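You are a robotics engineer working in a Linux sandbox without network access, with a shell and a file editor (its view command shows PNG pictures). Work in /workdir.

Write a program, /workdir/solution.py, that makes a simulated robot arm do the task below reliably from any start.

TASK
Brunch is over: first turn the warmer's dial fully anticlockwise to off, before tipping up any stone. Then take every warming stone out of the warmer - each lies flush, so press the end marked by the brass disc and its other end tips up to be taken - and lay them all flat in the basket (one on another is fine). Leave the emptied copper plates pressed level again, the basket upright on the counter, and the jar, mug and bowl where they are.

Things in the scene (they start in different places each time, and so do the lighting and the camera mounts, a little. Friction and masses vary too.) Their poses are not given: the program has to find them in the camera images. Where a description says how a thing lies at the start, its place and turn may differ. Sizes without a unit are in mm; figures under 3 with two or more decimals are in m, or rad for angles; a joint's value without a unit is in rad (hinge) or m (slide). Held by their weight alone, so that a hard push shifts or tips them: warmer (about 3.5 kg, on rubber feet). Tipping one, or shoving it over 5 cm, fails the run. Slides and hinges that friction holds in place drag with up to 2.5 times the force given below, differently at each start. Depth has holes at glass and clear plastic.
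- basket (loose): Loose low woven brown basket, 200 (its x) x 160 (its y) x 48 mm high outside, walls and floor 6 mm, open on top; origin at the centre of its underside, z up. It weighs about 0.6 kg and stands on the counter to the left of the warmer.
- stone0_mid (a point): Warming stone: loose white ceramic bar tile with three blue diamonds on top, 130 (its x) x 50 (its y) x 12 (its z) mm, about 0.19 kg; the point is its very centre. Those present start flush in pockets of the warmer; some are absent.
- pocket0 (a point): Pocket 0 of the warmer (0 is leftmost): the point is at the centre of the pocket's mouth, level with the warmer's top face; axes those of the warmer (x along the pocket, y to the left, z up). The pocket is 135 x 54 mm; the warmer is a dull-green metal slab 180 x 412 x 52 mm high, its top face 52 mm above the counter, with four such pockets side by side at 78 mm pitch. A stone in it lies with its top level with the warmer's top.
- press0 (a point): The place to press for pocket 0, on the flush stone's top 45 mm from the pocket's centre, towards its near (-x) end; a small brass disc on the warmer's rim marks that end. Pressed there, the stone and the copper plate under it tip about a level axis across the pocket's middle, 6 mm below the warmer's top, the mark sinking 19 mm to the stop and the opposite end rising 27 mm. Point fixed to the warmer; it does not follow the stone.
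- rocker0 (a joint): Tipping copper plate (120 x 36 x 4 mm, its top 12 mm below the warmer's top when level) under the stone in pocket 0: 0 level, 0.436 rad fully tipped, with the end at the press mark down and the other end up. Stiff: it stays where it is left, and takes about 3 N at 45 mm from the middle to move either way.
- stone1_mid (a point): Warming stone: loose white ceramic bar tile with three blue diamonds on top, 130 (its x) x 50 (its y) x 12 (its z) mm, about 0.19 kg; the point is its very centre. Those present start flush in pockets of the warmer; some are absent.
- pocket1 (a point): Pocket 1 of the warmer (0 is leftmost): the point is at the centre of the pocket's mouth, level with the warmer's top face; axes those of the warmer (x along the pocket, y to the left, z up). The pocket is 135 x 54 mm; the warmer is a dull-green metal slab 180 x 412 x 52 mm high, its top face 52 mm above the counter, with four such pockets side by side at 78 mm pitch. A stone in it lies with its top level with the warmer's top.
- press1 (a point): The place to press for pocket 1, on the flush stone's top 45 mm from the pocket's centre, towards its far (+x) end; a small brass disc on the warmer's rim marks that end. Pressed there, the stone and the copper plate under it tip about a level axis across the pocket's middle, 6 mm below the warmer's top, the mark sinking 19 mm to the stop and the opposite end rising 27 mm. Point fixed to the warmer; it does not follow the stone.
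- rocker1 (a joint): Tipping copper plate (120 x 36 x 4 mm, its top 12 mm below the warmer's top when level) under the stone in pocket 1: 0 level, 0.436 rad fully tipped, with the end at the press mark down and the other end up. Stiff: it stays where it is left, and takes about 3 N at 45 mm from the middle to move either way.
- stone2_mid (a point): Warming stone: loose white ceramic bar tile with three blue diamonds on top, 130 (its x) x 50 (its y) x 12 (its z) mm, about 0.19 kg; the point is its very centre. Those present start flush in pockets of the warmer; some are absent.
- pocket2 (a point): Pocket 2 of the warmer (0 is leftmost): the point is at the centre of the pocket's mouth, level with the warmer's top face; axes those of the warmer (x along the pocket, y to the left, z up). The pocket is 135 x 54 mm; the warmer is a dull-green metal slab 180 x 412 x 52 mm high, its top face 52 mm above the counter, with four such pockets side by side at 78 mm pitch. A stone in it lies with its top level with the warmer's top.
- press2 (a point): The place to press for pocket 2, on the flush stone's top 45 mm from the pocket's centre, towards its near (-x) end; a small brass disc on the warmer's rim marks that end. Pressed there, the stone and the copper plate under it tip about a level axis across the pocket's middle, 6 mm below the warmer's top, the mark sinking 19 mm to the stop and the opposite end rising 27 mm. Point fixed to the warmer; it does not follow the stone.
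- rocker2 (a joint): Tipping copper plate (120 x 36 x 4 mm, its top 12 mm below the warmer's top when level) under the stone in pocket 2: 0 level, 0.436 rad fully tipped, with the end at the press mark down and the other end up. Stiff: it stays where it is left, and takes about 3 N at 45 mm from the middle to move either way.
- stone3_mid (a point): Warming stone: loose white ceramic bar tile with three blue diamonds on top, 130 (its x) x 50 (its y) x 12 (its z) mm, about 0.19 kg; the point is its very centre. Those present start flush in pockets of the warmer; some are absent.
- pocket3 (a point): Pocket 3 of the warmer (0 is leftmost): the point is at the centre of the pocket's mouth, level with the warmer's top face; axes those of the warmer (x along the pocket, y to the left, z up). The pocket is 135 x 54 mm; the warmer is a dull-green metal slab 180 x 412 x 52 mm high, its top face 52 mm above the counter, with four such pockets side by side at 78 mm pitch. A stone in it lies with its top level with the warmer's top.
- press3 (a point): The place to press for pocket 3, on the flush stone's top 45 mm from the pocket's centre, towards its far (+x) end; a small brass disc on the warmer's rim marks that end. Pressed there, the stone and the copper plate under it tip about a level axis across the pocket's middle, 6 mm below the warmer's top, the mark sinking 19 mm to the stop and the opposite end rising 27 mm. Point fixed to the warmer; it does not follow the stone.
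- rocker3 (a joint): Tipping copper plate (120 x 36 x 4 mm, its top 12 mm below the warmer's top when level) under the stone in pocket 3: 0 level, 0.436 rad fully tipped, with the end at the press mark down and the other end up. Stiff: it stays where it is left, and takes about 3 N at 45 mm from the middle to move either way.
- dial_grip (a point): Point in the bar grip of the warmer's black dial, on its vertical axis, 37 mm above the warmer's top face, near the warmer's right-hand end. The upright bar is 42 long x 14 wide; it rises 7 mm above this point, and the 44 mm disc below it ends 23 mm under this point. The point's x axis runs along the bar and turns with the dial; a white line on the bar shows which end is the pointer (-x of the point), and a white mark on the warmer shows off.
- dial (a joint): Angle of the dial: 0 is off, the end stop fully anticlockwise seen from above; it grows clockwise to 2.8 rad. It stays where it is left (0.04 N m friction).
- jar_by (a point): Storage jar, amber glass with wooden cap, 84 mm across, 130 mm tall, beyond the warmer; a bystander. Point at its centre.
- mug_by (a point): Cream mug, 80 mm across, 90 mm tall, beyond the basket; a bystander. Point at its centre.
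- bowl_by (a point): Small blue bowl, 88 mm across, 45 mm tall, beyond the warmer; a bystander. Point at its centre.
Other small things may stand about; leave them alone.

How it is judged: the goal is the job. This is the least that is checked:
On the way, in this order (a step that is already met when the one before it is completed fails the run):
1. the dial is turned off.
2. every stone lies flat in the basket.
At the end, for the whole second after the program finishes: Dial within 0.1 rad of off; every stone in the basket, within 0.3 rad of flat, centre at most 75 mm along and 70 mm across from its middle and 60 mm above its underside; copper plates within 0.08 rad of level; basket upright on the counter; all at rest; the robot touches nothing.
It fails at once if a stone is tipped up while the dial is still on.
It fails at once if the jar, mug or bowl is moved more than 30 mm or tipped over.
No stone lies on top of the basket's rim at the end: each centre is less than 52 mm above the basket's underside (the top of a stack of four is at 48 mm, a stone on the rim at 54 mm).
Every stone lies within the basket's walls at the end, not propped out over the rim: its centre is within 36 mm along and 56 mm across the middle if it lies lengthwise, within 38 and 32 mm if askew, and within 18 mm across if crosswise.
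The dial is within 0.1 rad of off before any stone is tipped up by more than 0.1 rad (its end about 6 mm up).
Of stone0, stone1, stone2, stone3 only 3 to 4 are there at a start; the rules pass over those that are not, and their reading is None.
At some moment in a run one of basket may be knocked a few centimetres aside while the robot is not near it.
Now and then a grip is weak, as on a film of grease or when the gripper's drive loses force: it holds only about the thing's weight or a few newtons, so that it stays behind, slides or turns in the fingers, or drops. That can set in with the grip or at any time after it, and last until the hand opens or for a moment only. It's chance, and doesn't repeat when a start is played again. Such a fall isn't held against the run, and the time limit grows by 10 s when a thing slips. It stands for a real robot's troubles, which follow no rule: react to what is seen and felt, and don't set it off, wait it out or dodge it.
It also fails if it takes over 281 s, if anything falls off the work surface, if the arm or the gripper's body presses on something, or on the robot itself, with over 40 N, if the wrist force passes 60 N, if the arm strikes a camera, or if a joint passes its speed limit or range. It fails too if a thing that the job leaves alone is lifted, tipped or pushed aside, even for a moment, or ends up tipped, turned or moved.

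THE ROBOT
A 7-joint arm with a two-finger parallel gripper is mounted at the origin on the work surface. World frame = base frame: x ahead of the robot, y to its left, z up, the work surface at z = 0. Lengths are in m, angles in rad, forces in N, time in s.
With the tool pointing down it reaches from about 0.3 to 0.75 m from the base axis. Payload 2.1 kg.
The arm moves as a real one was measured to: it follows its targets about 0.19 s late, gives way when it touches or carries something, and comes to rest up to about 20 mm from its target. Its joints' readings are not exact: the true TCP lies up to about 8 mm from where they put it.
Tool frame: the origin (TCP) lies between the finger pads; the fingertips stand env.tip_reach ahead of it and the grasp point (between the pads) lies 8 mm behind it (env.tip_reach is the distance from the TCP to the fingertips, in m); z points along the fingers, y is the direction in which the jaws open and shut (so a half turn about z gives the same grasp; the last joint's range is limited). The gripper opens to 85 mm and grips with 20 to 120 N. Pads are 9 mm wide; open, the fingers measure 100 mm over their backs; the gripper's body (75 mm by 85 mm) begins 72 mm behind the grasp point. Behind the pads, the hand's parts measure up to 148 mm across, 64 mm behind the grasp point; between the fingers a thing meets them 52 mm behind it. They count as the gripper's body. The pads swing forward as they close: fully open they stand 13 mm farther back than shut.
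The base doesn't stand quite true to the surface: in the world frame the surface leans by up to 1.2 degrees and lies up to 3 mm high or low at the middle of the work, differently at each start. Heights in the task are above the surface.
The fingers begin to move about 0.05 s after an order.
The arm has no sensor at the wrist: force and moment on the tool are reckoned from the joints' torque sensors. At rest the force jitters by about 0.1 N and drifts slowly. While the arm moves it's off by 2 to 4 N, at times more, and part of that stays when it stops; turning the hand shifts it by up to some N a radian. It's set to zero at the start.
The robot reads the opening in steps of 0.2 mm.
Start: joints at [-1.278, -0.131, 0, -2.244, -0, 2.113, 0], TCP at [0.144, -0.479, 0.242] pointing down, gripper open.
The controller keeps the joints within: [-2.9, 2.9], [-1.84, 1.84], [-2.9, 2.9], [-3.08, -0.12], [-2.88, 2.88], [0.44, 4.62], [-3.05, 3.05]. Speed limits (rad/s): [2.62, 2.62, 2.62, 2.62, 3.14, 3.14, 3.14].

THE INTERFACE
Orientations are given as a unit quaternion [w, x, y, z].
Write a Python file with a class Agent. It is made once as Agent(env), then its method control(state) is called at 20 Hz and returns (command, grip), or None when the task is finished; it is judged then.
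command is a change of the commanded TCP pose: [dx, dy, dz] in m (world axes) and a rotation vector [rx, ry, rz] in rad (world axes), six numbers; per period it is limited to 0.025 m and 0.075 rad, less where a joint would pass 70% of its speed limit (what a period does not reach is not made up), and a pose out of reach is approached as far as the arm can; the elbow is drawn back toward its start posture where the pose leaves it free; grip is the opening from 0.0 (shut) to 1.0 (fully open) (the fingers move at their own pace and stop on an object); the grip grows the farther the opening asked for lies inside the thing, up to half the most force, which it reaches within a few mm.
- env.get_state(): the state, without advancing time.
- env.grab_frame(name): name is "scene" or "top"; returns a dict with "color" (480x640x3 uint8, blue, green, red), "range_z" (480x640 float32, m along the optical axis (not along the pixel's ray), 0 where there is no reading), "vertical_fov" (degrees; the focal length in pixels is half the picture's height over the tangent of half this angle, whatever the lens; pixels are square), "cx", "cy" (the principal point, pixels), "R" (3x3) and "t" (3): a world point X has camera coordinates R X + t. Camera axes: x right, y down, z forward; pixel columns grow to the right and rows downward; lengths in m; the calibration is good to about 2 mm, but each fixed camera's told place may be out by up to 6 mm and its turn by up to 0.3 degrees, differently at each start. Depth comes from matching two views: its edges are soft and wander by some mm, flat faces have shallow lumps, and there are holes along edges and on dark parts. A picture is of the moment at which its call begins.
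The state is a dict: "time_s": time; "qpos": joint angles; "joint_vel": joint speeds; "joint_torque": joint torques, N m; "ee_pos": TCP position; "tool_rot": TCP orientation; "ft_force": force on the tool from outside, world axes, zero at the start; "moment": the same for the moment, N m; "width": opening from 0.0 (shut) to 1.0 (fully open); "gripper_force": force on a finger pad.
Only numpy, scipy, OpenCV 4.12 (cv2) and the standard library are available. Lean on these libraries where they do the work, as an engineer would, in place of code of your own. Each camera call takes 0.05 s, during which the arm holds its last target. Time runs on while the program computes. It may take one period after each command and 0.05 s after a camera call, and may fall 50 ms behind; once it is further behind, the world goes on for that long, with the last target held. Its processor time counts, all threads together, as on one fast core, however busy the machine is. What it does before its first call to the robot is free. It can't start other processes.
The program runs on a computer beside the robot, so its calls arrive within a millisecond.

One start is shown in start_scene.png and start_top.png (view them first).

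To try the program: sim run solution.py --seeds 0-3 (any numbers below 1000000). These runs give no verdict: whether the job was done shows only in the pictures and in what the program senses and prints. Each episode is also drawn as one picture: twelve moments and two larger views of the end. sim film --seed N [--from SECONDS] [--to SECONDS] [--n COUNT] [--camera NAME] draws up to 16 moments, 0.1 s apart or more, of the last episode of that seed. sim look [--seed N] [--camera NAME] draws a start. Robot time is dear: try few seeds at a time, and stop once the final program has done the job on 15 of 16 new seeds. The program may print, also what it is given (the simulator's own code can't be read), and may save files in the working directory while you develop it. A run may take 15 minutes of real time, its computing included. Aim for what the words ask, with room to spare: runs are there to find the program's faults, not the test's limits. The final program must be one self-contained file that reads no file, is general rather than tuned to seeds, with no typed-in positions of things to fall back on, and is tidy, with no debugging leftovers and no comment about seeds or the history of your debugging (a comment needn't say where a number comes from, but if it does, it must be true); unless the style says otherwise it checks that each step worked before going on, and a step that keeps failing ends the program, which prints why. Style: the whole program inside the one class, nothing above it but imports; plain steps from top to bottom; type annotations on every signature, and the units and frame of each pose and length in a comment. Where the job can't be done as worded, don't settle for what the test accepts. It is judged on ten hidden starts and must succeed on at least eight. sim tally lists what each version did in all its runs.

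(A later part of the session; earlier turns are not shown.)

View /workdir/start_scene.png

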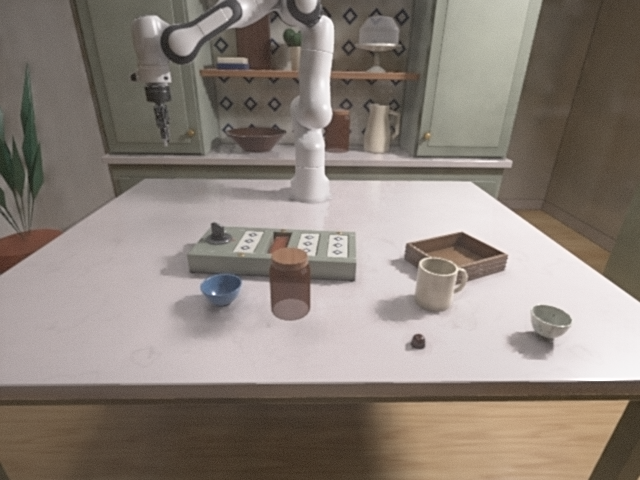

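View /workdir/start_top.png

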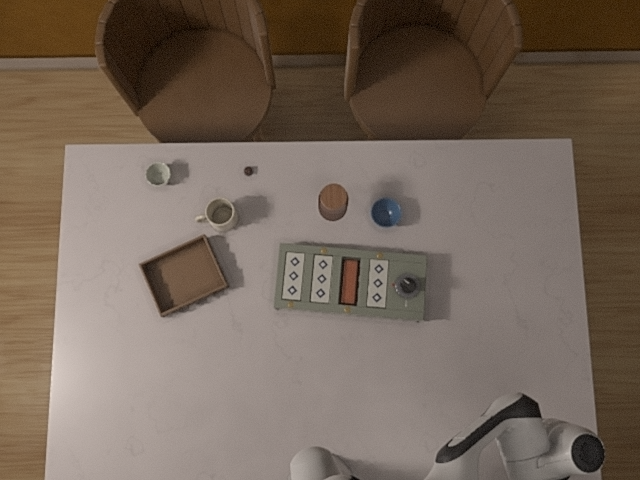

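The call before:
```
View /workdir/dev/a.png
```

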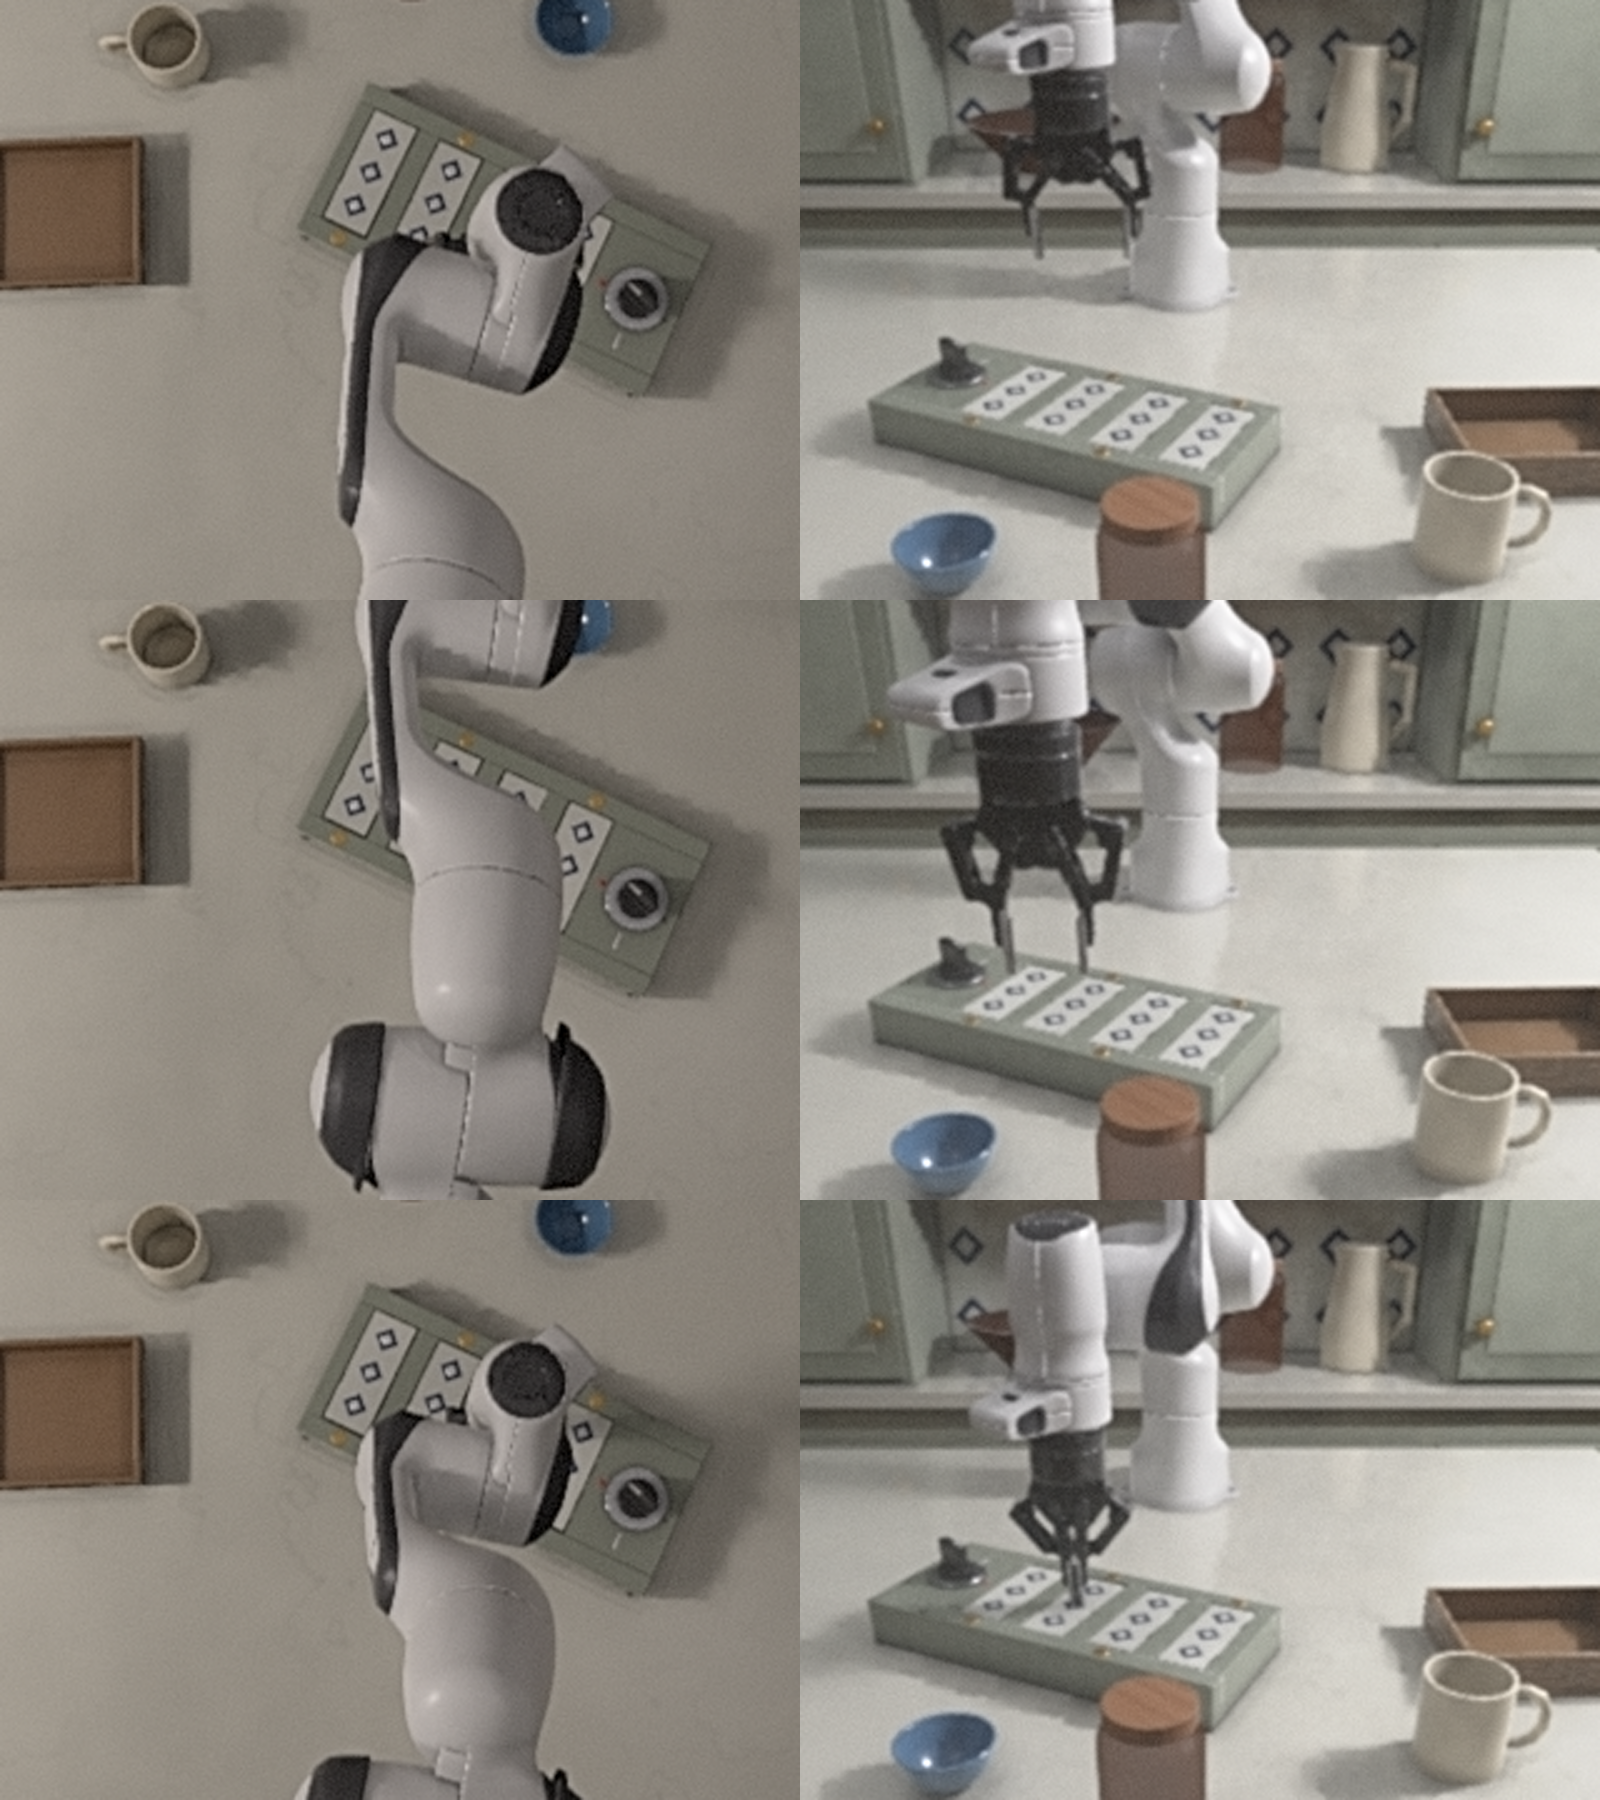

